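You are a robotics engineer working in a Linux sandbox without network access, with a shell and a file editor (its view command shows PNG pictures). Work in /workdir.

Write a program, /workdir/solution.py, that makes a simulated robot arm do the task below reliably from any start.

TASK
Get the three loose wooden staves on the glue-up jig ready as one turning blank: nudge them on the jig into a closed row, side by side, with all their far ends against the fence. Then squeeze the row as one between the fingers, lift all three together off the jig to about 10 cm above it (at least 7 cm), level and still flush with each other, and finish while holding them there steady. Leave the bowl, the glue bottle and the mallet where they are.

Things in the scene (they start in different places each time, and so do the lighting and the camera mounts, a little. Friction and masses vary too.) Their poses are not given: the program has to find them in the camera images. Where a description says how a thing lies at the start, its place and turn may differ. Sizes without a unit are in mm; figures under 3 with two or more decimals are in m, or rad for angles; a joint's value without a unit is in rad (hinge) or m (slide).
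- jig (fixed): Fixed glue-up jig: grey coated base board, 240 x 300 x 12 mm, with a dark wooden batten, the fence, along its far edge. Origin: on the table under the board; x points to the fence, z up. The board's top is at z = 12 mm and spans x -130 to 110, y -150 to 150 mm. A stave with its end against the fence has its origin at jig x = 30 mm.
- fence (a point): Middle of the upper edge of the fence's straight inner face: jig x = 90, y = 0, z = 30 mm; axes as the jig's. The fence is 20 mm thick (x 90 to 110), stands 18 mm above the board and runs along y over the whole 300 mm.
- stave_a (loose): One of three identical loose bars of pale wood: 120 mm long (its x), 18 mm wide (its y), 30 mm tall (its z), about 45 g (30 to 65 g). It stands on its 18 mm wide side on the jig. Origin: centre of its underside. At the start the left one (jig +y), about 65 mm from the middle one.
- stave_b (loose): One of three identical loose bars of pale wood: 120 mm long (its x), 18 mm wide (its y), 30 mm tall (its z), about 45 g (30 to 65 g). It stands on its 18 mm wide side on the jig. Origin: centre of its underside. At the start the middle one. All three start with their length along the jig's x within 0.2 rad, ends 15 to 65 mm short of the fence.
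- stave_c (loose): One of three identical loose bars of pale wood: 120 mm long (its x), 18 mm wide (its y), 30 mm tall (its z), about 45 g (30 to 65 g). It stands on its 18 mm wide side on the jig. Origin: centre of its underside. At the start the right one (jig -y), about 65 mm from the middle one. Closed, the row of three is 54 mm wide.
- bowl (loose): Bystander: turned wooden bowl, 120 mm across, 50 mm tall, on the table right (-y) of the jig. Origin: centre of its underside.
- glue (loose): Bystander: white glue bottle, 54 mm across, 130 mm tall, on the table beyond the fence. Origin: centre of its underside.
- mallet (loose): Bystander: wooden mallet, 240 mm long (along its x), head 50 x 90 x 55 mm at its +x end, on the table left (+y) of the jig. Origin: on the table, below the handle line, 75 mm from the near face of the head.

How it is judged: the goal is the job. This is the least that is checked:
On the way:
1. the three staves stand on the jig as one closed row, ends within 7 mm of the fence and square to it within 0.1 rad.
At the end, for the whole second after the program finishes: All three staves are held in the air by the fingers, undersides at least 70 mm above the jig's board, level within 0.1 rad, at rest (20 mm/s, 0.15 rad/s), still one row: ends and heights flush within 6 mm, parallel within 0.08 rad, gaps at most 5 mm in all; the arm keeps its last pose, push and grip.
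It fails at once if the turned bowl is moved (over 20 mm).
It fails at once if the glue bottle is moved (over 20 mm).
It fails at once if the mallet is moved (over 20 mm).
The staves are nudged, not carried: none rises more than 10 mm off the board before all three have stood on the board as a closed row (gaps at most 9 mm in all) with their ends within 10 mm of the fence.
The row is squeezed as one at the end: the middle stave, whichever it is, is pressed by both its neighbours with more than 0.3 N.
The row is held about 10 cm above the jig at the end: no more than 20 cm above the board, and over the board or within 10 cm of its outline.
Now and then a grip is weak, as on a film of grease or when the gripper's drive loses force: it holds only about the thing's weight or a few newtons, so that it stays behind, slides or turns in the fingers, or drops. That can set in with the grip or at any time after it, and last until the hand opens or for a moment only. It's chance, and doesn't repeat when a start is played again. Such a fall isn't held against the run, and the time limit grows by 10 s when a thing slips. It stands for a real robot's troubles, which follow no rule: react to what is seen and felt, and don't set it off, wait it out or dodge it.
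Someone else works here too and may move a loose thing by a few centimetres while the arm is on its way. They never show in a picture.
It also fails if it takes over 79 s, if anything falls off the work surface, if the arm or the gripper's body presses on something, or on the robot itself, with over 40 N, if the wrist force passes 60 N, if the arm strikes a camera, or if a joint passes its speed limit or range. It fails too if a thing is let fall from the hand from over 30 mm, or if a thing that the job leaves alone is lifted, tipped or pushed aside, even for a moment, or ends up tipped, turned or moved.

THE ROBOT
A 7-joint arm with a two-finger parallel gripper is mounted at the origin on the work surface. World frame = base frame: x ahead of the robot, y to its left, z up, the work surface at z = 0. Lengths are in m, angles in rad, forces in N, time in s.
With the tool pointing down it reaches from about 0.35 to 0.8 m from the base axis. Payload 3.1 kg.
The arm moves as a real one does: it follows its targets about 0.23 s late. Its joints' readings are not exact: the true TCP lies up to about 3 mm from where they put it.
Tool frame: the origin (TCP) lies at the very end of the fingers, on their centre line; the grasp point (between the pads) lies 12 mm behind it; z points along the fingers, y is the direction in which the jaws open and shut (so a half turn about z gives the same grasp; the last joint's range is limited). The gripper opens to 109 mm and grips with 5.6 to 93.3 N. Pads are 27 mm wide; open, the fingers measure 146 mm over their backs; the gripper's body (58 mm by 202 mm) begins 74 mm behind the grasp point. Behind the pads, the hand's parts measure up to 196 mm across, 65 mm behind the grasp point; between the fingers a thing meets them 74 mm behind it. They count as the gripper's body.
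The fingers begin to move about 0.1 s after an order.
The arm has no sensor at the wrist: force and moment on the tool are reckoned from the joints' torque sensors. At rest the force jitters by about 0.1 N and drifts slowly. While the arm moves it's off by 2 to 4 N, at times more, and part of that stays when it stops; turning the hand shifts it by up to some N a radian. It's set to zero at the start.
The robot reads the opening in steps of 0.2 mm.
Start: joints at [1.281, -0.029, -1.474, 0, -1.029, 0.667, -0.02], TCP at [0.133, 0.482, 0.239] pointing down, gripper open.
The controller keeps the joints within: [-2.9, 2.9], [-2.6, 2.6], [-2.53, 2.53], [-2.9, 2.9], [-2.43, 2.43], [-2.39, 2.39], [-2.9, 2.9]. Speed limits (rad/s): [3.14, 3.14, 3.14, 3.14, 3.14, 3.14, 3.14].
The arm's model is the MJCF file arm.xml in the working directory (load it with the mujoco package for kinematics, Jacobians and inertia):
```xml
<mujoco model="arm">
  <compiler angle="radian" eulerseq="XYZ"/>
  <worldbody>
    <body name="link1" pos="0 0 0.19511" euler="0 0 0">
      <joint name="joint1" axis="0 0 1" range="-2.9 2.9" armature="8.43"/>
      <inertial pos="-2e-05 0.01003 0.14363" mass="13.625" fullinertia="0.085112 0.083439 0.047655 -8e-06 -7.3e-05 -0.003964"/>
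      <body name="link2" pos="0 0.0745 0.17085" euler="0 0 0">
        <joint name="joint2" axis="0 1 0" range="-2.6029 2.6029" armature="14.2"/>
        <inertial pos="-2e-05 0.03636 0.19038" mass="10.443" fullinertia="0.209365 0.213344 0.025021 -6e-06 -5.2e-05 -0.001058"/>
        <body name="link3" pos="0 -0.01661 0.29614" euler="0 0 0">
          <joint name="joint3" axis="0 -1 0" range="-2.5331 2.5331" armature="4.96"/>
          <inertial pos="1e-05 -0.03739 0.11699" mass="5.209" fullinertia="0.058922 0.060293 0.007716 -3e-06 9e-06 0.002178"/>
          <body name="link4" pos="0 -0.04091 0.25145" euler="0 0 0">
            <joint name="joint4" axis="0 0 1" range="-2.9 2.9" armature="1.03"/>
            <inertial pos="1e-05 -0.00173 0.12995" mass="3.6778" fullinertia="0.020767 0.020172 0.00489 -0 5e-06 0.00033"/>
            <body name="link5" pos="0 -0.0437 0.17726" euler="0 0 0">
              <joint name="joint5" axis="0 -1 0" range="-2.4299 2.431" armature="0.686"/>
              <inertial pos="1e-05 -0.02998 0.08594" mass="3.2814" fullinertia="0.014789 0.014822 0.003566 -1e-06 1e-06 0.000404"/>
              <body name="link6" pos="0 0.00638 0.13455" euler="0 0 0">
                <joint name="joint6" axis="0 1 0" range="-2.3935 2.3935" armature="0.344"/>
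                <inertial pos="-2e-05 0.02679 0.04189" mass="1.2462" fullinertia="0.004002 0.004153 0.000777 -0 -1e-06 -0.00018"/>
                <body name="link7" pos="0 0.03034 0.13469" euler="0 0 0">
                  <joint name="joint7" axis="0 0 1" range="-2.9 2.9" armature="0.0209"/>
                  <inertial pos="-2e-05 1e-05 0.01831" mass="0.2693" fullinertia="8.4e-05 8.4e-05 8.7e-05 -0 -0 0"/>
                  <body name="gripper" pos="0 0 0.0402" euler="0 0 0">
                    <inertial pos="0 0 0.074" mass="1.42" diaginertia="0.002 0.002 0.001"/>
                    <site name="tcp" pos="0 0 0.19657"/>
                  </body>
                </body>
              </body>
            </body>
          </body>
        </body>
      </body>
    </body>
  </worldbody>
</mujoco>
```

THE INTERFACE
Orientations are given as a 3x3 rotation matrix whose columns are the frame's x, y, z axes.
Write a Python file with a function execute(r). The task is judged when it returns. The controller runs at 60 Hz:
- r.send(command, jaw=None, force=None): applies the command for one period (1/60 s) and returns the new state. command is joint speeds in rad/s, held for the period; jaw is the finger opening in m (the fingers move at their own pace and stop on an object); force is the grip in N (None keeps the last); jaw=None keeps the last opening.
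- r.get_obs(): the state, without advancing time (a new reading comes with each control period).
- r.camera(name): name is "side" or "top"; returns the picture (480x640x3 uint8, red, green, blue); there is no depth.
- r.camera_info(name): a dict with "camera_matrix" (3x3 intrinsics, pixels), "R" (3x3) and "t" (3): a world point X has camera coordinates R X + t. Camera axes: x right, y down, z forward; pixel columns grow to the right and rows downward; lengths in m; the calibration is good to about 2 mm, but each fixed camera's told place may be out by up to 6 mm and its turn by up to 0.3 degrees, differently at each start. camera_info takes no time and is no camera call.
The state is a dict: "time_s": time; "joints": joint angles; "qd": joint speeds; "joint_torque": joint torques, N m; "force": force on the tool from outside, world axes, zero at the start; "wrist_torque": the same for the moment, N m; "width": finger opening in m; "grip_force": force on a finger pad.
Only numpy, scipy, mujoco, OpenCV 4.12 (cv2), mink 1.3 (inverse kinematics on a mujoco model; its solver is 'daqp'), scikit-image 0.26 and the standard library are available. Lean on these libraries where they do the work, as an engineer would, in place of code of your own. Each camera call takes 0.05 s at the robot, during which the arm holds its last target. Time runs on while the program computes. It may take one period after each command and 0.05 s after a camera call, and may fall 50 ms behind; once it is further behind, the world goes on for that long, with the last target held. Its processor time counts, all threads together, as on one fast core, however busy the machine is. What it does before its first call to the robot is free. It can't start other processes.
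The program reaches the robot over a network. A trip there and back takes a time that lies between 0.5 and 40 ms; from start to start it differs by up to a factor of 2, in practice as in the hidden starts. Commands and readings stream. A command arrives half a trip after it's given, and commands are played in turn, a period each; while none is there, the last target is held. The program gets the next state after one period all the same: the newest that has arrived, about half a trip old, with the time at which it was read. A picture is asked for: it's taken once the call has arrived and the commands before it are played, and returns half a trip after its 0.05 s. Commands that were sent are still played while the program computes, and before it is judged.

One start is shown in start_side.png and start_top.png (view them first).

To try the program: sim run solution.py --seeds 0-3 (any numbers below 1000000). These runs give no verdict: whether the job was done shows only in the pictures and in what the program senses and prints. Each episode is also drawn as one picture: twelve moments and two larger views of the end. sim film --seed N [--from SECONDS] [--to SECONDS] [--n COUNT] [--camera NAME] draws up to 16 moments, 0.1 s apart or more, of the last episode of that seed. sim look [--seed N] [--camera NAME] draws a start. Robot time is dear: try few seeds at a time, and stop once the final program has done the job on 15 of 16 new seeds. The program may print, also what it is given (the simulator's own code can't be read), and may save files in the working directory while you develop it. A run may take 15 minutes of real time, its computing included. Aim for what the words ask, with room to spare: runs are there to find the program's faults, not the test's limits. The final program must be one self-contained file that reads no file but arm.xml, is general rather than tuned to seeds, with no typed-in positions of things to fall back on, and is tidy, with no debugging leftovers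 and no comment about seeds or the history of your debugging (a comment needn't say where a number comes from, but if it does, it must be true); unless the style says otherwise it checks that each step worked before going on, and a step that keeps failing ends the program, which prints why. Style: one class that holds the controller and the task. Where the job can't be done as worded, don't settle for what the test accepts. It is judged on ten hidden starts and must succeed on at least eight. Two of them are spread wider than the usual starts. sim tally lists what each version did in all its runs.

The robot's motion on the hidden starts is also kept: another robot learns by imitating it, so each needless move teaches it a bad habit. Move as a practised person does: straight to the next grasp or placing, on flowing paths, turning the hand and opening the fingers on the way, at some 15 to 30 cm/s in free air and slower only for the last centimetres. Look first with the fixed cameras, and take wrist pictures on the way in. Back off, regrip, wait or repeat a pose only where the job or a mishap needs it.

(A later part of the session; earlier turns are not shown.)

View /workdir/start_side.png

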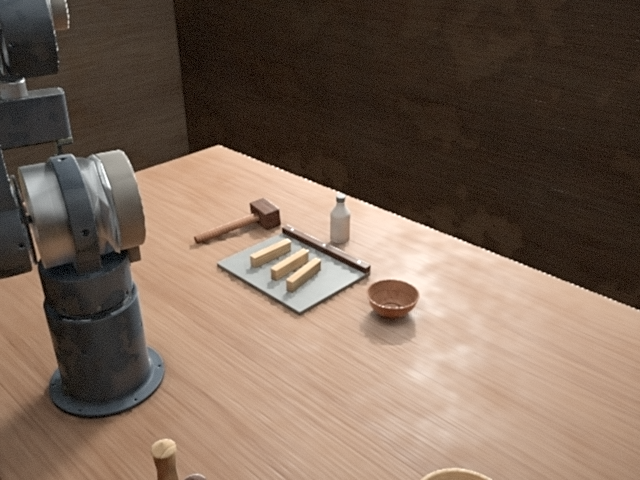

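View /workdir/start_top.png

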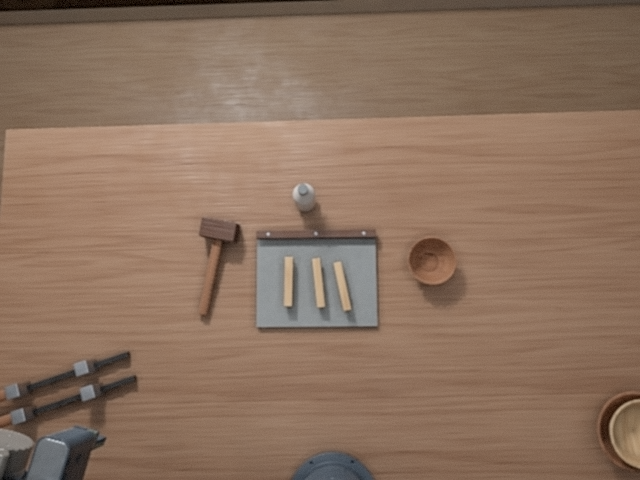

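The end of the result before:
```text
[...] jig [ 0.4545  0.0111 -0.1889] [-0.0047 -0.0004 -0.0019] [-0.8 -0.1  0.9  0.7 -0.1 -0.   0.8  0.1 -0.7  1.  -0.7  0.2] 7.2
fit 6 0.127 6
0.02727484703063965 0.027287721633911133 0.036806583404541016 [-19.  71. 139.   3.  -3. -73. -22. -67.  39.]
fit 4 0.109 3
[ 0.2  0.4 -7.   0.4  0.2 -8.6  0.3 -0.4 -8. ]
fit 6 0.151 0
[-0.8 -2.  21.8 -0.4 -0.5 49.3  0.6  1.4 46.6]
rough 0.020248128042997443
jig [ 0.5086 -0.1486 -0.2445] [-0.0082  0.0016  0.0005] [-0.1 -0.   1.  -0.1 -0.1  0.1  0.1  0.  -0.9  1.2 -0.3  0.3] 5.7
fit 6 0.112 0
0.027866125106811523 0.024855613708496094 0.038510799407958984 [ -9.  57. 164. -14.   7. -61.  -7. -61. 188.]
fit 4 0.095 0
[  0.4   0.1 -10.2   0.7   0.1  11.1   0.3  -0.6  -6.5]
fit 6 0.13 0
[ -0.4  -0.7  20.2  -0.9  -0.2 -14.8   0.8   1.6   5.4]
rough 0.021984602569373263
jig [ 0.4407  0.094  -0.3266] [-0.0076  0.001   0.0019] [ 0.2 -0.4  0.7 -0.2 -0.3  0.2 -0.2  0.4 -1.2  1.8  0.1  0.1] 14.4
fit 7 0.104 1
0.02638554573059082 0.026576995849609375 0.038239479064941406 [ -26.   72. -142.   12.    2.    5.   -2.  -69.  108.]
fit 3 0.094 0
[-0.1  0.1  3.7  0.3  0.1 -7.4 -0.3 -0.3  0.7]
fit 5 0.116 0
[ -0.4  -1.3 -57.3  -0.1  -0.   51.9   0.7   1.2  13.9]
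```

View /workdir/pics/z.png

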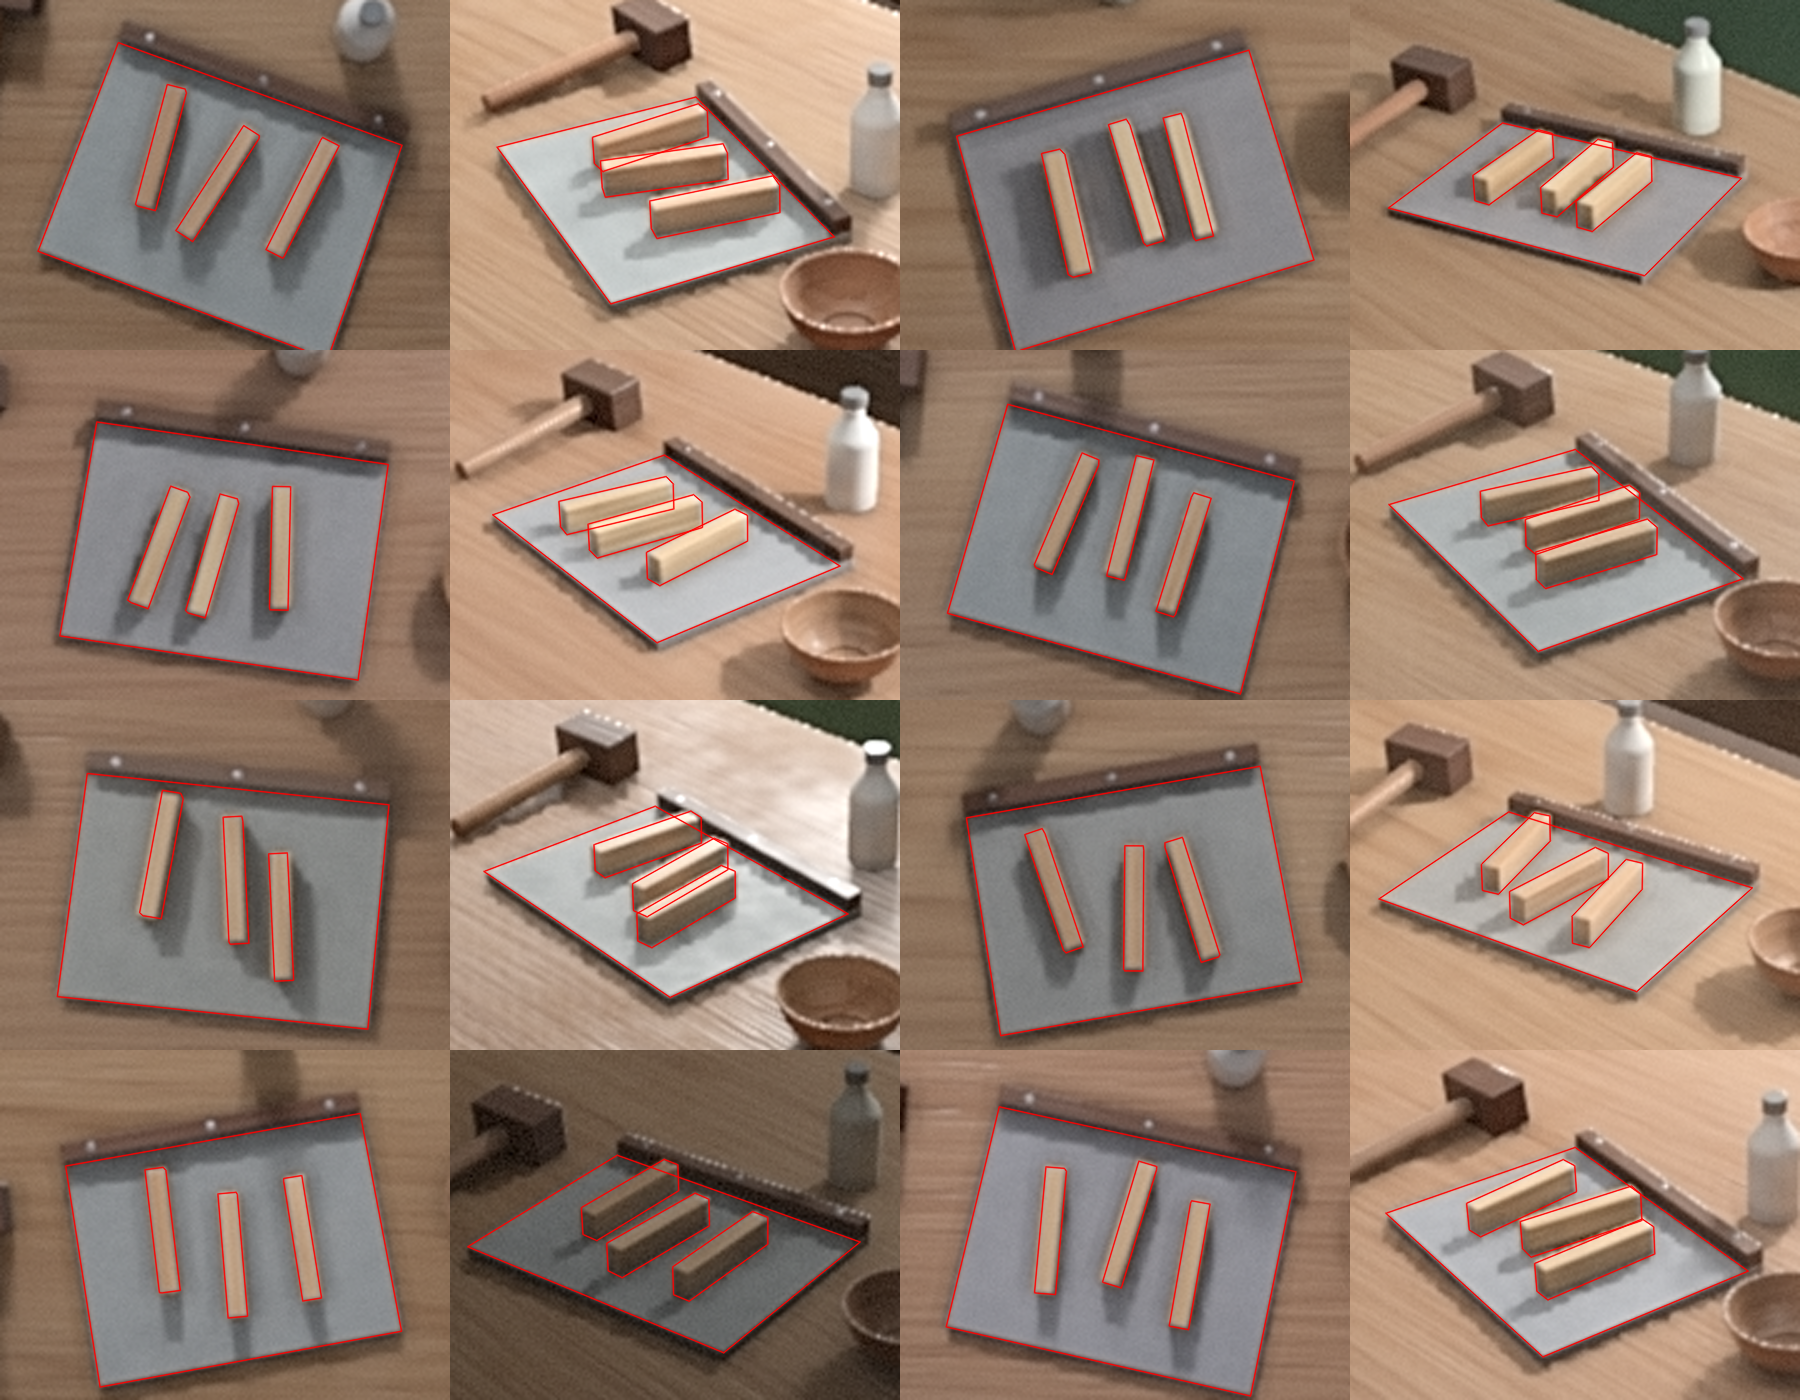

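```bash
cd /workdir; mkdir -p logs; sed '/^if __name__/,$d' dev/vis.py > dev/probe.py; cat >> dev/probe.py <<'E'
import mujoco, mink, pickle, os
DT=1/60
class M(V):
    def __init__(s,r):
        s.r=r;s.m=mujoco.MjModel.from_xml_path('arm.xml');s.d=mujoco.MjData(s.m)
        s.conf=mink.Configuration(s.m);s.task=mink.FrameTask('tcp','site',1.,1.)
        s.post=mink.PostureTask(s.m,cost=np.array([0,0,0,1,0,1,0])*2e-3)
        s.obs=r.get_obs();s.conf.update(s.obs['joints']);s.post.set_target(s.obs['joints']);s.log=[];s.pics=[]
    def fk(s,q):
        s.d.qpos[:]=q;mujoco.mj_kinematics(s.m,s.d);R=rot_z(s.jig[2]).T
        x=R@s.d.site_xmat[0].reshape(3,3)[:,0]
        return np.r_[R@(s.d.site_xpos[0]-np.r_[s.jig[:2],0]),np.arctan2(-x[1],-x[0])]
    def step(s,p,jaw=None,force=None):
        s.p=p
        R=rot_z(s.jig[2]+p[3])@np.diag([-1.,1,-1])
        s.task.set_target(mink.SE3.from_rotation_and_translation(mink.SO3.from_matrix(R),rot_z(s.jig[2])@p[:3]+np.r_[s.jig[:2],0]))
        v=mink.solve_ik(s.conf,[s.task,s.post],DT,'daqp',damping=1e-4);v/=max(1,abs(v).max()/2)
        s.conf.integrate_inplace(v,DT);s.obs=s.r.send(v,jaw,force)
        s.log.append(dict(s.obs,q=s.conf.q.copy(),p=p.copy(),tcp=s.fk(s.obs['joints']),f=rot_z(s.jig[2]).T@s.obs['force']))
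    def move(s,g,T,jaw=None,force=None,hold=.5):
        p0=s.p.copy();n=int(T*60)
        for i in range(n+int(hold*60)):
            u=min(1,(i+1)/n);s.step(p0+(np.array(g)-p0)*u**3*(10-15*u+6*u*u),jaw,force)
        s.snap()
    def snap(s):
        s.pics.append((s.obs,s.r.camera('top'),s.r.camera('side')));l=s.log[-1]
        print(round(l['time_s'],2),l['p'].round(4),(l['tcp']-l['p']).round(4),l['f'].round(1),l['width'],l['grip_force'])
def execute(r):
    np.set_printoptions(suppress=True,linewidth=170)
    s=M(r);ims={n:r.camera(n) for n in('top','side')}
    s.locate_jig(ims,{n:r.camera_info(n) for n in ims})
    st=s.fit([s.evidence(n,ims[n]) for n in ims],s.rough_staves(ims['top']));print(st)
    s.p=s.fk(s.conf.q);H=np.pi/2;z=.020
    x=st[0,0]+np.clip(st[:,0].mean()-st[0,0],-.01,.01);y=st[0,1]+.05
    s.move([x,y,.09,H],3,.06,20);s.move([x,y,z,H],1)
    yr=st[2,1]+.018-.015
    s.move([x,yr+.027+.0135,z,H],2.5)
    s.move([x,yr+.027+.02,.065,H],.8)
    xb=st[:,0].min()-.06-.0135-.015
    s.move([xb,yr,.065,0],1.5,.012);s.move([xb,yr,z,0],.8)
    s.move([-.0435-.012,yr,z,0],1.5)
    f0=s.log[-1]['f']
    for i in range(150):
        s.step(s.p+[.01*DT,0,0,0])
        if f0[0]-s.log[-1]['f'][0]>7:break
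    xc=s.log[-1]['tcp'][0];print('contact',i,xc,s.p)
    s.move([xc-.006,yr,z,0],.3)
    s.move([xc-.006,yr,z,0],.3,.09,hold=1)
    s.move([xc+.0735,yr,z,0],1)
    s.move(s.p,1,0.,40)
    s.move(s.p+[0,0,.1,0],1.5)
    s.move(s.p,.5)
    pickle.dump((s.log,s.pics,s.cam,s.jig,st),open('/workdir/logs/probe.pkl','wb'))
E
sim run dev/probe.py --seeds 3
```

```text
seed 3: ran (27.42 s, 0.1 s of it while the program computed)
  peaks (forces smoothed over 0.04 s; joint_speed as a share of its limit): {'wrist_N': 11.95, 'joint_speed': 0.55}
  printed:
    rough 0.01019269542821341
    jig [0.5816 0.0405 0.0564] [-0.0019 -0.0005  0.0043] [-0.2 -0.  -0.   0.1 -0.   0.1  0.2  0.  -0.2  0.1  0.2 -0.6] 5.3
    fit 5 0.106 0
    [[-0.02813607  0.06445041 -0.13172616]
     [ 0.00266026 -0.00649492  0.01023765]
     [-0.01320029 -0.061798    0.18864975]]
    3.73 [-0.0181  0.1145  0.09    1.5708] [0.0033 0.0002 0.0048 0.0007] [-1.3 -0.6 -1.4] 0.05995 0.0
    5.37 [-0.0181  0.1145  0.02    1.5708] [0.004  0.0002 0.0045 0.0005] [ 0.   0.  -1.2] 0.05995 0.0
    8.51 [-0.0181 -0.0183  0.02    1.5708] [ 0.0039 -0.0006  0.0045  0.0007] [-0.7 -0.6 -1.5] 0.05995 0.13212822586865514
    9.94 [-0.0181 -0.0118  0.065   1.5708] [ 0.0031 -0.0007  0.0043  0.0003] [-0.3 -0.4 -0.4] 0.05995 0.0
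    12.08 [-0.1166 -0.0588  0.065   0.    ] [ 0.0038 -0.0009  0.0039  0.0022] [ 0.2 -1.1 -1.6] 0.01199 0.0
    13.52 [-0.1166 -0.0588  0.02    0.    ] [ 0.0038 -0.0011  0.0036  0.0006] [ 0.  -1.2 -1.1] 0.01199 0.0
    15.66 [-0.0555 -0.0588  0.02    0.    ] [ 0.0036 -0.001   0.0044  0.0005] [-0.1 -1.7 -0.3] 0.01199 0.14550724571392948
    contact 83 -0.042504583488267515 [-0.0415   -0.058798  0.02      0.      ]
    17.99 [-0.0485 -0.0588  0.02    0.    ] [ 0.0045 -0.0006  0.0044  0.0012] [ 0.3 -0.7 -0.8] 0.01199 0.0
    19.43 [-0.0485 -0.0588  0.02    0.    ] [ 0.0036 -0.0009  0.0042  0.0004] [ 0.8 -2.1 -0.4] 0.090034 0.0
    21.07 [ 0.031  -0.0588  0.02    0.    ] [ 0.0034 -0.0009  0.0051  0.0004] [ 0.3 -1.3 -1.5] 0.090034 0.0
    22.71 [ 0.031  -0.0588  0.02    0.    ] [ 0.0038 -0.0009  0.0049  0.0005] [-0.7 -1.4  0.5] 0.053846000000000005 39.996585845947266
    24.84 [ 0.031  -0.0588  0.12    0.    ] [ 0.0028 -0.001   0.005   0.0002] [-0.2 -1.2 -3.3] 0.053846000000000005 39.99443292617798
    25.98 [ 0.031  -0.0588  0.12    0.    ] [ 0.0031 -0.001   0.0049  0.0001] [-0.2 -0.9 -2.8] 0.053846000000000005 39.99520182609558
seed 3 drawn, picture: /workdir/pics/film_13_3.png
1 run
```

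View /workdir/pics/film_13_3.png

```bash
cd /workdir; cat > dev/pv.py <<'E'
import pickle,cv2,numpy as np
np.set_printoptions(suppress=True,linewidth=170)
log,pics,cam,jig,st=pickle.load(open('logs/probe.pkl','rb'))
o=[cv2.resize(pics[i][2][160:310,215:395],None,fx=3,fy=3,interpolation=2) for i in (0,1,2,4,5,7,9,10,12)]
t=[cv2.resize(pics[i][1][130:380,160:460],(540,450),interpolation=2) for i in (0,4,12)]
cv2.imwrite('pics/z.png',np.vstack([np.hstack(o[k:k+3]) for k in (0,3,6)]+[np.hstack(t)])[...,::-1])
for l in log[:230:8]: print(round(l['time_s'],3),(l['p']*1000).round(1),(l['tcp']*1000).round(1),l['f'].round(1),((l['joints']-l['q'])*1000).round(1))
for l in log[::2]:
  if 16.6<l['time_s']<17.9 or 21.2<l['time_s']<22.3: print(round(l['time_s'],3),(l['p']*1000).round(1),(l['tcp']*1000).round(1),l['f'].round(1),round(l['width'],4),round(l['grip_force'],1))
for o,_,_ in pics:
  l=[l for l in log if l['time_s']==o['time_s']][0];print(((l['joints']-l['q'])*1000).round(1),l['q'].round(2),l['joint_torque'].round(1))
E
python dev/pv.py; python -c "import matplotlib"
```

View /workdir/pics/z.png

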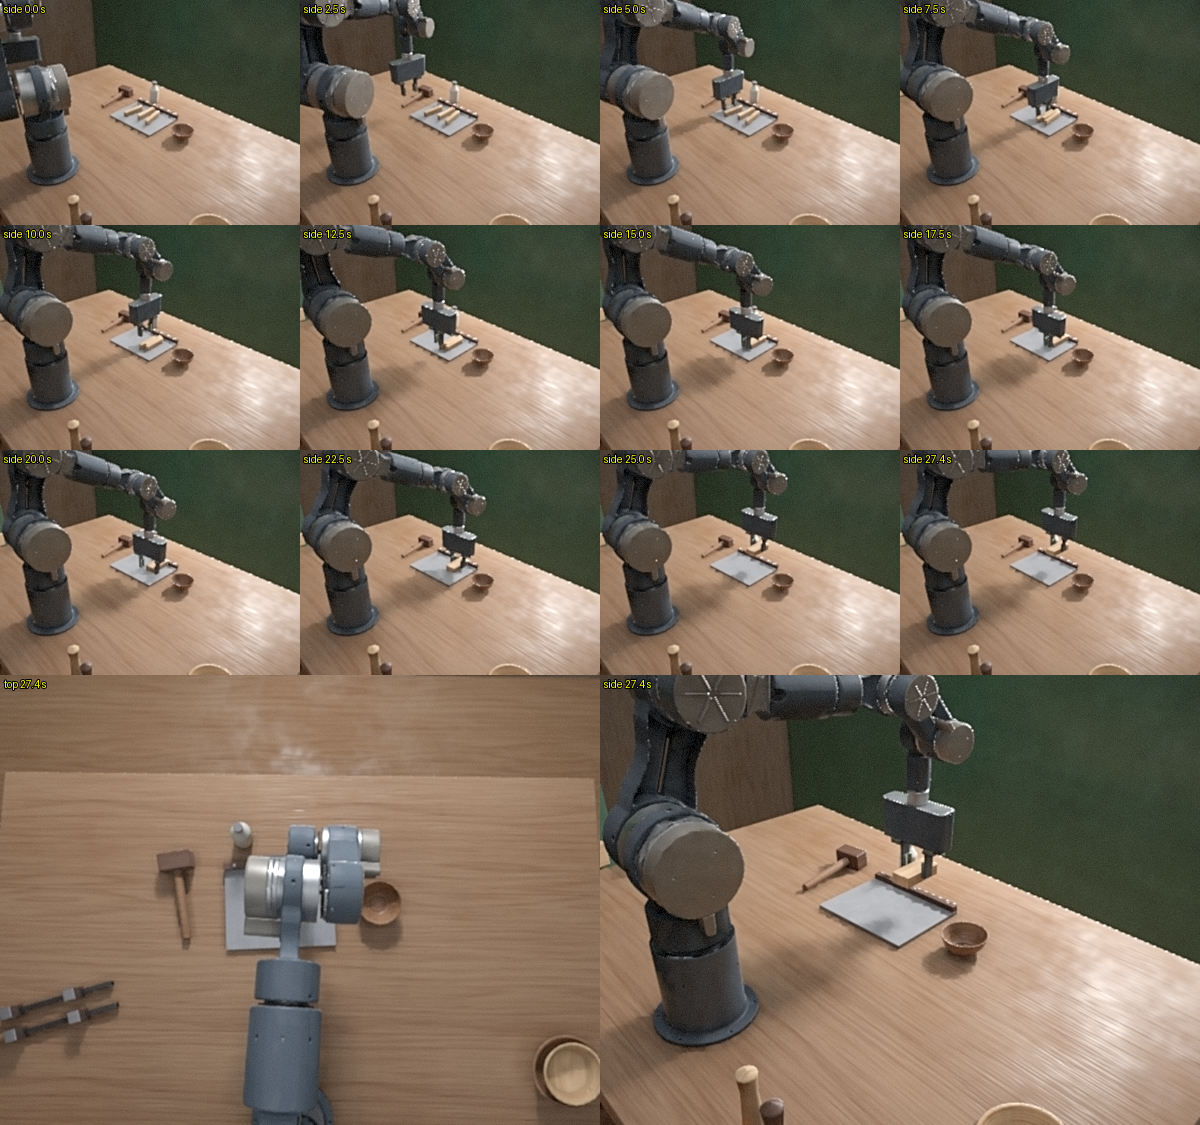

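```text
0.25 [-424.2  464.1  234.5 1244.8] [-424.2  464.1  234.5 1244.8] [-0.3  0.1 -0.1] [-1.3 12.6 12.4  1.3  0.8 10.7 -1.1]
0.383 [-423.7  463.7  234.3 1245.2] [-424.1  464.4  234.7 1244.7] [-0.1  0.5 -0.8] [-0.2 11.7 12.2  1.4 -0.3  8.   0.4]
0.517 [-421.2  461.5  233.5 1247.2] [-423.3  464.8  237.  1244.6] [-0.8 -1.6 -0.6] [ 6.   4.6 11.5  0.2 -0.   4.9  8.6]
0.65 [-415.5  456.6  231.4 1251.8] [-422.4  464.7  237.7 1247.5] [-1.  -1.  -0.7] [19.2  5.4 17.4 -0.3  2.2  6.4 23.5]
0.783 [-405.5  448.   227.9 1259.8] [-418.4  461.5  236.4 1250.6] [-0.9  0.1 -1.5] [35.1 12.  27.7 -0.8  4.1 10.8 44.2]
0.917 [-391.1  435.6  222.7 1271.4] [-410.7  455.9  234.1 1255.9] [-0.8  0.1 -1.7] [54.2 19.4 39.9 -1.1  5.6 15.6 69.5]
1.05 [-372.1  419.2  216.  1286.6] [-399.   446.6  230.3 1264.5] [-0.5 -0.1 -1.5] [75.8 24.9 51.1 -1.2  5.  19.4 97.8]
1.183 [-348.7  399.1  207.7 1305.4] [-383.2  433.3  224.9 1276.8] [-1.8 -0.8 -1.1] [ 98.9  26.6  58.7  -1.2   1.4  21.5 127.4]
1.317 [-321.6  375.7  198.  1327.2] [-363.2  416.   217.9 1292.8] [-0.9  0.  -0.8] [121.6  22.5  61.1  -1.2  -6.   21.2 155.9]
1.45 [-291.4  349.7  187.2 1351.4] [-339.1  395.1  209.3 1312. ] [-0.8 -0.1 -0.8] [141.6  11.7  56.9  -1.2 -16.   18.6 181. ]
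1.583 [-259.   321.8  175.7 1377.4] [-311.1  371.6  199.7 1333.9] [-1.4  0.5 -0.2] [156.6  -5.7  46.4  -1.2 -27.2  13.8 200.2]
1.717 [-225.4  292.9  163.8 1404.4] [-280.4  345.6  189.  1357.8] [-0.8 -0.  -0.2] [164.8 -27.8  30.2  -1.3 -39.3   7.4 211.4]
1.85 [-191.7  263.9  151.8 1431.5] [-247.5  318.2  178.5 1383.2] [ 0.3 -0.6 -0.6] [165.1 -53.6  10.6  -1.3 -50.6   0.3 213.4]
1.983 [-158.9  235.6  140.1 1457.8] [-214.   289.4  166.7 1409.3] [ 0.1 -0.2 -1.7] [157.8 -75.8 -10.5  -1.3 -59.2  -7.2 206.4]
2.117 [-128.   209.1  129.1 1482.6] [-180.6  260.6  154.1 1435.3] [-0.4 -1.5 -1. ] [144.2 -92.7 -31.4  -1.6 -63.5 -15.9 191.6]
2.25 [-100.   185.   119.1 1505. ] [-149.2  232.3  142.3 1460.5] [-0.2 -0.9 -1.4] [ 126.3 -102.3  -47.3   -1.7  -63.7  -20.6  171.1]
2.383 [ -75.7  164.   110.5 1524.6] [-119.4  206.   131.5 1484.1] [-0.  -0.9 -0.6] [ 106.2 -103.8  -56.6   -1.7  -59.4  -23.5  147. ]
2.517 [ -55.6  146.7  103.3 1540.8] [ -92.7  182.2  121.7 1505.4] [-0.1 -0.5 -0.6] [ 85.5 -97.7 -59.6  -1.7 -51.9 -24.2 121.2]
2.65 [ -40.   133.2   97.8 1553.3] [ -69.8  161.6  113.1 1523.9] [-0.7 -1.2 -2. ] [ 65.5 -85.4 -56.1  -1.7 -42.3 -22.7  95.2]
2.783 [ -28.9  123.8   93.8 1562.1] [ -51.   144.7  106.  1539.1] [ 0.1 -1.5 -0.9] [ 46.9 -68.9 -47.4  -1.7 -31.8 -19.5  70.3]
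2.917 [ -22.2  117.9   91.4 1567.5] [ -36.7  131.7  100.6 1551. ] [-0.6 -0.2 -2.1] [ 30.6 -50.5 -35.4  -1.8 -21.6 -14.9  47.5]
3.05 [ -19.   115.2   90.3 1570.1] [ -26.3  123.4   97.5 1560.4] [-0.2 -0.3 -0.8] [ 17.9 -33.3 -21.6  -1.7 -12.3  -9.5  28. ]
3.183 [ -18.2  114.5   90.  1570.8] [ -19.8  118.5   96.  1566.6] [-0.  -0.5 -1. ] [  8.8 -19.9 -10.   -1.7  -5.3  -5.4  13.3]
3.317 [ -18.1  114.5   90.  1570.8] [ -16.7  116.2   95.2 1569.9] [-1.  -1.1 -1.1] [  3.7 -12.3  -3.5  -1.6  -1.5  -2.9   5. ]
3.45 [ -18.1  114.5   90.  1570.8] [ -15.5  115.3   95.  1571.3] [-1.2 -1.  -1.3] [ 1.8 -9.5 -1.  -1.6  0.2 -1.8  1.7]
3.583 [ -18.1  114.5   90.  1570.8] [ -15.   114.9   94.9 1571.6] [-1.1 -0.5 -1.4] [ 1.  -8.4 -0.1 -1.6  0.9 -1.3  0.5]
3.717 [ -18.1  114.5   90.  1570.8] [ -14.8  114.7   94.8 1571.5] [-1.6 -0.7 -1.5] [ 0.5 -7.9  0.2 -1.6  1.3 -1.1  0.1]
3.983 [ -18.1  114.5   89.1 1570.8] [ -14.6  114.5   94.8 1571.2] [-1.5 -0.2 -1.5] [ 0.1 -8.5  1.3 -1.6  1.1  0.4 -0. ]
4.117 [ -18.1  114.5   82.8 1570.8] [ -14.3  114.5   94.7 1571.2] [-1.6 -0.3 -0.9] [  0.  -14.5   7.7  -1.6  -4.2   7.   -0. ]
16.608 [-47.3 -58.8  20.    0. ] [-45.9 -59.8  24.2   0.6] [-1.  -1.  -1.4] 0.012 0.1
16.642 [-47.  -58.8  20.    0. ] [-45.6 -59.8  24.2   0.5] [-1.6 -0.9 -0.8] 0.012 0.1
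16.675 [-46.7 -58.8  20.    0. ] [-45.3 -59.8  24.3   0.5] [-1.8 -1.5 -1.5] 0.012 0.1
16.708 [-46.3 -58.8  20.    0. ] [-44.9 -59.8  24.2   0.6] [-1.2 -1.7 -1.4] 0.012 0.1
16.742 [-46.  -58.8  20.    0. ] [-44.6 -59.8  24.3   0.6] [-1.5 -1.8 -1.6] 0.012 0.1
16.775 [-45.7 -58.8  20.    0. ] [-44.3 -59.8  24.3   0.6] [-1.8 -1.9 -1.6] 0.012 0.1
16.808 [-45.3 -58.8  20.    0. ] [-44.  -59.8  24.2   0.5] [-1.9 -1.9 -1.9] 0.012 0.1
16.842 [-45.  -58.8  20.    0. ] [-43.6 -59.8  24.3   0.5] [-1.4 -1.4 -1.8] 0.012 0.1
16.875 [-44.7 -58.8  20.    0. ] [-43.3 -59.8  24.3   0.6] [-1.7 -1.5 -1.8] 0.012 0.1
16.908 [-44.3 -58.8  20.    0. ] [-42.9 -59.8  24.3   0.6] [-1.6 -1.  -1.2] 0.012 0.1
16.942 [-44.  -58.8  20.    0. ] [-42.6 -59.8  24.3   0.5] [-1.8 -0.7 -1.4] 0.012 0.1
16.975 [-43.7 -58.8  20.    0. ] [-42.6 -59.8  24.2   0.7] [-2.4 -0.9 -0.3] 0.012 0.6
17.008 [-43.3 -58.8  20.    0. ] [-42.6 -59.8  24.2   0.7] [-3.2 -0.9  1. ] 0.012 1.0
17.042 [-43.  -58.8  20.    0. ] [-42.5 -59.8  24.2   0.6] [-4.  -0.9  1.7] 0.012 1.4
17.075 [-42.7 -58.8  20.    0. ] [-42.5 -59.8  24.2   0.6] [-4.6 -1.1  2.5] 0.012 1.9
17.108 [-42.3 -58.8  20.    0. ] [-42.5 -59.7  24.2   0.6] [-5.2 -1.2  3.5] 0.012 2.3
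17.142 [-42.  -58.8  20.    0. ] [-42.5 -59.7  24.1   0.6] [-6.1 -0.8  4.1] 0.012 2.8
17.175 [-41.7 -58.8  20.    0. ] [-42.5 -59.7  24.1   0.5] [-6.9 -0.8  4.9] 0.012 3.2
17.208 [-41.5 -58.8  20.    0. ] [-42.5 -59.7  24.1   0.5] [-7.6 -1.1  5.7] 0.012 3.6
17.242 [-41.7 -58.8  20.    0. ] [-42.5 -59.7  24.    0.5] [-8.1 -1.2  6.2] 0.012 3.8
17.275 [-42.4 -58.8  20.    0. ] [-42.5 -59.7  24.    0.5] [-8.4 -1.4  6.4] 0.012 4.1
17.308 [-43.6 -58.8  20.    0. ] [-42.5 -59.7  23.9   0.5] [-8.7 -1.   7.1] 0.012 4.4
17.342 [-45.  -58.8  20.    0. ] [-42.5 -59.7  23.9   0.4] [-9.3 -1.   7.8] 0.012 4.5
17.375 [-46.4 -58.8  20.    0. ] [-42.5 -59.7  23.9   0.5] [-9.2 -1.1  7.8] 0.012 4.4
17.408 [-47.6 -58.8  20.    0. ] [-42.5 -59.7  23.8   0.4] [-8.5 -1.   6.3] 0.012 3.9
17.442 [-48.3 -58.8  20.    0. ] [-42.5 -59.6  23.8   0.4] [-7.8 -1.1  6.2] 0.012 3.6
17.475 [-48.5 -58.8  20.    0. ] [-42.5 -59.6  23.8   0.4] [-6.9 -1.2  5.3] 0.012 3.2
17.508 [-48.5 -58.8  20.    0. ] [-42.5 -59.6  23.8   0.4] [-5.5 -1.3  3.5] 0.012 2.6
17.542 [-48.5 -58.8  20.    0. ] [-42.5 -59.5  23.8   0.4] [-4.3 -0.9  1.9] 0.012 1.9
17.575 [-48.5 -58.8  20.    0. ] [-42.5 -59.5  23.7   0.5] [-2.9 -0.5  0. ] 0.012 1.3
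17.608 [-48.5 -58.8  20.    0. ] [-42.5 -59.4  23.7   0.5] [-1.8 -0.7 -1.1] 0.012 0.8
17.642 [-48.5 -58.8  20.    0. ] [-42.6 -59.4  23.8   0.7] [-1.  -0.7 -1.3] 0.012 0.5
17.675 [-48.5 -58.8  20.    0. ] [-42.6 -59.4  24.    0.8] [-0.8 -0.9 -1.1] 0.012 0.3
17.708 [-48.5 -58.8  20.    0. ] [-42.6 -59.4  24.2   1. ] [-0.5 -0.5 -0.9] 0.012 0.2
17.742 [-48.5 -58.8  20.    0. ] [-42.6 -59.4  24.4   1.1] [-0.3 -0.4 -0.8] 0.012 0.1
17.775 [-48.5 -58.8  20.    0. ] [-42.6 -59.4  24.6   1.2] [ 0.1 -0.7 -1. ] 0.012 0.0
17.808 [-48.5 -58.8  20.    0. ] [-42.7 -59.4  24.7   1.2] [ 0.3 -0.6 -0.7] 0.012 0.0
17.842 [-48.5 -58.8  20.    0. ] [-42.9 -59.4  24.7   1.3] [ 0.5 -0.4 -0.8] 0.012 0.0
17.875 [-48.5 -58.8  20.    0. ] [-43.2 -59.3  24.7   1.3] [ 0.5 -0.3 -1. ] 0.012 0.0
21.225 [ 31.  -58.8  20.    0. ] [ 34.6 -59.7  25.    0.4] [-0.2 -1.2 -0.9] 0.09 0.0
21.258 [ 31.  -58.8  20.    0. ] [ 34.7 -59.7  25.    0.4] [-0.2 -1.4 -1. ] 0.09 0.0
21.292 [ 31.  -58.8  20.    0. ] [ 34.7 -59.7  25.    0.4] [-0.3 -1.6 -0.8] 0.09 0.0
21.325 [ 31.  -58.8  20.    0. ] [ 34.7 -59.7  25.    0.4] [ 0.  -1.5 -0.7] 0.09 0.0
21.358 [ 31.  -58.8  20.    0. ] [ 34.7 -59.7  25.    0.4] [-0.  -1.4 -0.9] 0.0876 0.0
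21.392 [ 31.  -58.8  20.    0. ] [ 34.7 -59.7  24.9   0.4] [ 0.1 -1.7 -0.9] 0.0831 0.0
21.425 [ 31.  -58.8  20.    0. ] [ 34.7 -59.7  24.9   0.4] [ 0.2 -1.8 -0.8] 0.0776 0.0
21.458 [ 31.  -58.8  20.    0. ] [ 34.7 -59.7  24.9   0.4] [ 0.1 -1.7 -0.8] 0.0713 0.0
21.492 [ 31.  -58.8  20.    0. ] [ 34.7 -59.7  24.9   0.4] [ 0.1 -1.6 -0.9] 0.0647 0.0
21.525 [ 31.  -58.8  20.    0. ] [ 34.8 -59.6  24.9   0.4] [ 0.1 -1.7 -0.7] 0.0582 0.4
21.558 [ 31.  -58.8  20.    0. ] [ 34.8 -59.6  25.    0.4] [-0.2 -1.5 -1.8] 0.0538 40.0
21.592 [ 31.  -58.8  20.    0. ] [ 34.8 -59.7  25.    0.4] [-0.4 -1.9  0.9] 0.0538 40.0
21.625 [ 31.  -58.8  20.    0. ] [ 34.8 -59.7  24.9   0.4] [-0.4 -1.7 -0.2] 0.0538 40.0
21.658 [ 31.  -58.8  20.    0. ] [ 34.8 -59.7  25.    0.4] [-0.5 -2.  -0.7] 0.0538 40.0
21.692 [ 31.  -58.8  20.    0. ] [ 34.8 -59.7  25.    0.4] [-0.3 -1.8 -0.7] 0.0538 40.0
21.725 [ 31.  -58.8  20.    0. ] [ 34.8 -59.7  25.    0.4] [-0.2 -1.7 -0.5] 0.0538 40.0
21.758 [ 31.  -58.8  20.    0. ] [ 34.8 -59.7  25.    0.4] [-0.3 -1.8 -0.6] 0.0538 40.0
21.792 [ 31.  -58.8  20.    0. ] [ 34.8 -59.7  25.    0.4] [-0.3 -1.8 -0.6] 0.0538 40.0
21.825 [ 31.  -58.8  20.    0. ] [ 34.8 -59.7  25.    0.4] [-0.3 -1.9 -0.5] 0.0538 40.0
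21.858 [ 31.  -58.8  20.    0. ] [ 34.8 -59.7  25.    0.4] [-0.3 -1.7 -0.6] 0.0538 40.0
21.892 [ 31.  -58.8  20.    0. ] [ 34.8 -59.7  25.    0.4] [-0.2 -2.  -0.4] 0.0538 40.0
21.925 [ 31.  -58.8  20.    0. ] [ 34.8 -59.7  25.    0.4] [-0.4 -1.9 -0.4] 0.0538 40.0
21.958 [ 31.  -58.8  20.    0. ] [ 34.8 -59.7  25.    0.4] [-0.5 -2.  -0.6] 0.0538 40.0
21.992 [ 31.  -58.8  20.    0. ] [ 34.8 -59.7  25.    0.4] [-0.4 -1.8 -0.5] 0.0538 40.0
22.025 [ 31.  -58.8  20.    0. ] [ 34.8 -59.7  25.    0.4] [-0.5 -1.8 -0.3] 0.0538 40.0
22.058 [ 31.  -58.8  20.    0. ] [ 34.8 -59.7  25.    0.4] [-0.5 -1.9 -0.4] 0.0538 40.0
22.092 [ 31.  -58.8  20.    0. ] [ 34.8 -59.7  25.    0.4] [-0.5 -1.9 -0.4] 0.0538 40.0
22.125 [ 31.  -58.8  20.    0. ] [ 34.8 -59.7  25.    0.4] [-0.3 -1.9 -0.3] 0.0538 40.0
22.158 [ 31.  -58.8  20.    0. ] [ 34.8 -59.7  25.    0.4] [-0.5 -1.8 -0.4] 0.0538 40.0
22.192 [ 31.  -58.8  20.    0. ] [ 34.8 -59.7  24.9   0.4] [-0.5 -1.8 -0.1] 0.0538 40.0
22.225 [ 31.  -58.8  20.    0. ] [ 34.8 -59.7  25.    0.4] [-0.5 -1.9 -0.2] 0.0538 40.0
22.258 [ 31.  -58.8  20.    0. ] [ 34.8 -59.7  25.    0.4] [-0.5 -1.8 -0.1] 0.0538 40.0
22.292 [ 31.  -58.8  20.    0. ] [ 34.8 -59.7  25.    0.4] [-0.6 -1.9  0. ] 0.0538 40.0
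[ 0.5 -7.8  0.2 -1.6  1.3 -1.1  0.1] [ 0.25  0.26 -1.52  0.   -0.71  0.66 -1.38] [ -4.  -59.3  53.9  -2.4   6.    0.3  -0.2]
[ 0.  -5.   4.4 -1.4 -7.6 -8.4 -0. ] [ 0.25  0.33 -1.59  0.   -0.59  0.63 -1.38] [ -4.7 -75.2  44.8  -1.3   5.3   0.7  -0.1]
[ 0.2 -7.2  0.7 -1.3  0.8 -1.6  0. ] [ 0.02  0.28 -1.66  0.   -0.54  0.66 -1.61] [ -4.  -72.1  44.9  -1.4   5.7   0.5  -0.2]
[-0.1 -8.6 -2.7 -1.3  8.7  5.3 -0. ] [ 0.03  0.22 -1.62  0.   -0.61  0.69 -1.6 ] [  4.5 -64.4  52.3  -1.6   3.3  -0.9   0.1]
[ 0.5 -5.   4.1 -1.3 -6.2 -7.7 -1.3] [-0.07 -0.08 -1.93  0.   -0.66  0.64 -0.13] [ -3.6 -50.1  45.6  -1.5   5.1   0.8   0.2]
[ 0.  -4.8  4.1 -1.4 -7.5 -8.7 -0. ] [-0.07 -0.03 -1.98  0.   -0.55  0.63 -0.13] [ -4.2 -53.4  43.9  -1.4   5.1   0.8   0.2]
[-0.  -8.8 -1.8 -1.4  6.7  3.6 -0. ] [-0.06  0.16 -1.79  0.   -0.5   0.68 -0.12] [  5.  -50.4  50.4  -0.9   3.2  -0.8   0.2]
[ 0.8 -7.   0.6 -1.4  3.6 -0.   0.2] [-0.06  0.19 -1.76  0.   -0.52  0.67 -0.11] [ -4.  -65.3  44.1  -0.7   3.   -0.7  -0.1]
[ 0.  -7.8 -0.5 -1.2  2.7 -0.   0. ] [-0.06  0.19 -1.76  0.   -0.52  0.67 -0.11] [ -3.3 -60.9  48.9  -0.7   2.7  -0.5  -0.1]
[ -0.1 -10.9  -5.8  -1.2  14.5   9.5  -0.1] [-0.04  0.43 -1.48  0.   -0.52  0.71 -0.1 ] [  5.  -67.8  51.5  -2.2   3.2  -0.6   0.2]
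[ 0.  -8.2 -1.4 -1.3  6.1  2.7 -0. ] [-0.04  0.44 -1.46  0.   -0.56  0.68 -0.1 ] [  5.1 -67.3  51.3  -3.6   3.3  -0.9   0.2]
[  0.  -11.   -6.   -1.5  14.8   9.7  -0. ] [-0.04  0.35 -1.34  0.   -0.74  0.71 -0.1 ] [  4.3 -67.   55.4  -2.2   3.6  -0.7   0.2]
[ 0.  -9.  -2.6 -1.5  8.2  4.2  0.1] [-0.04  0.36 -1.32  0.   -0.77  0.69 -0.1 ] [  3.8 -66.7  54.8  -1.5   3.4  -0.7   0.1]
Traceback (most recent call last):
  File "<string>", line 1, in <module>
    import matplotlib
ModuleNotFoundError: No module named 'matplotlib'
```

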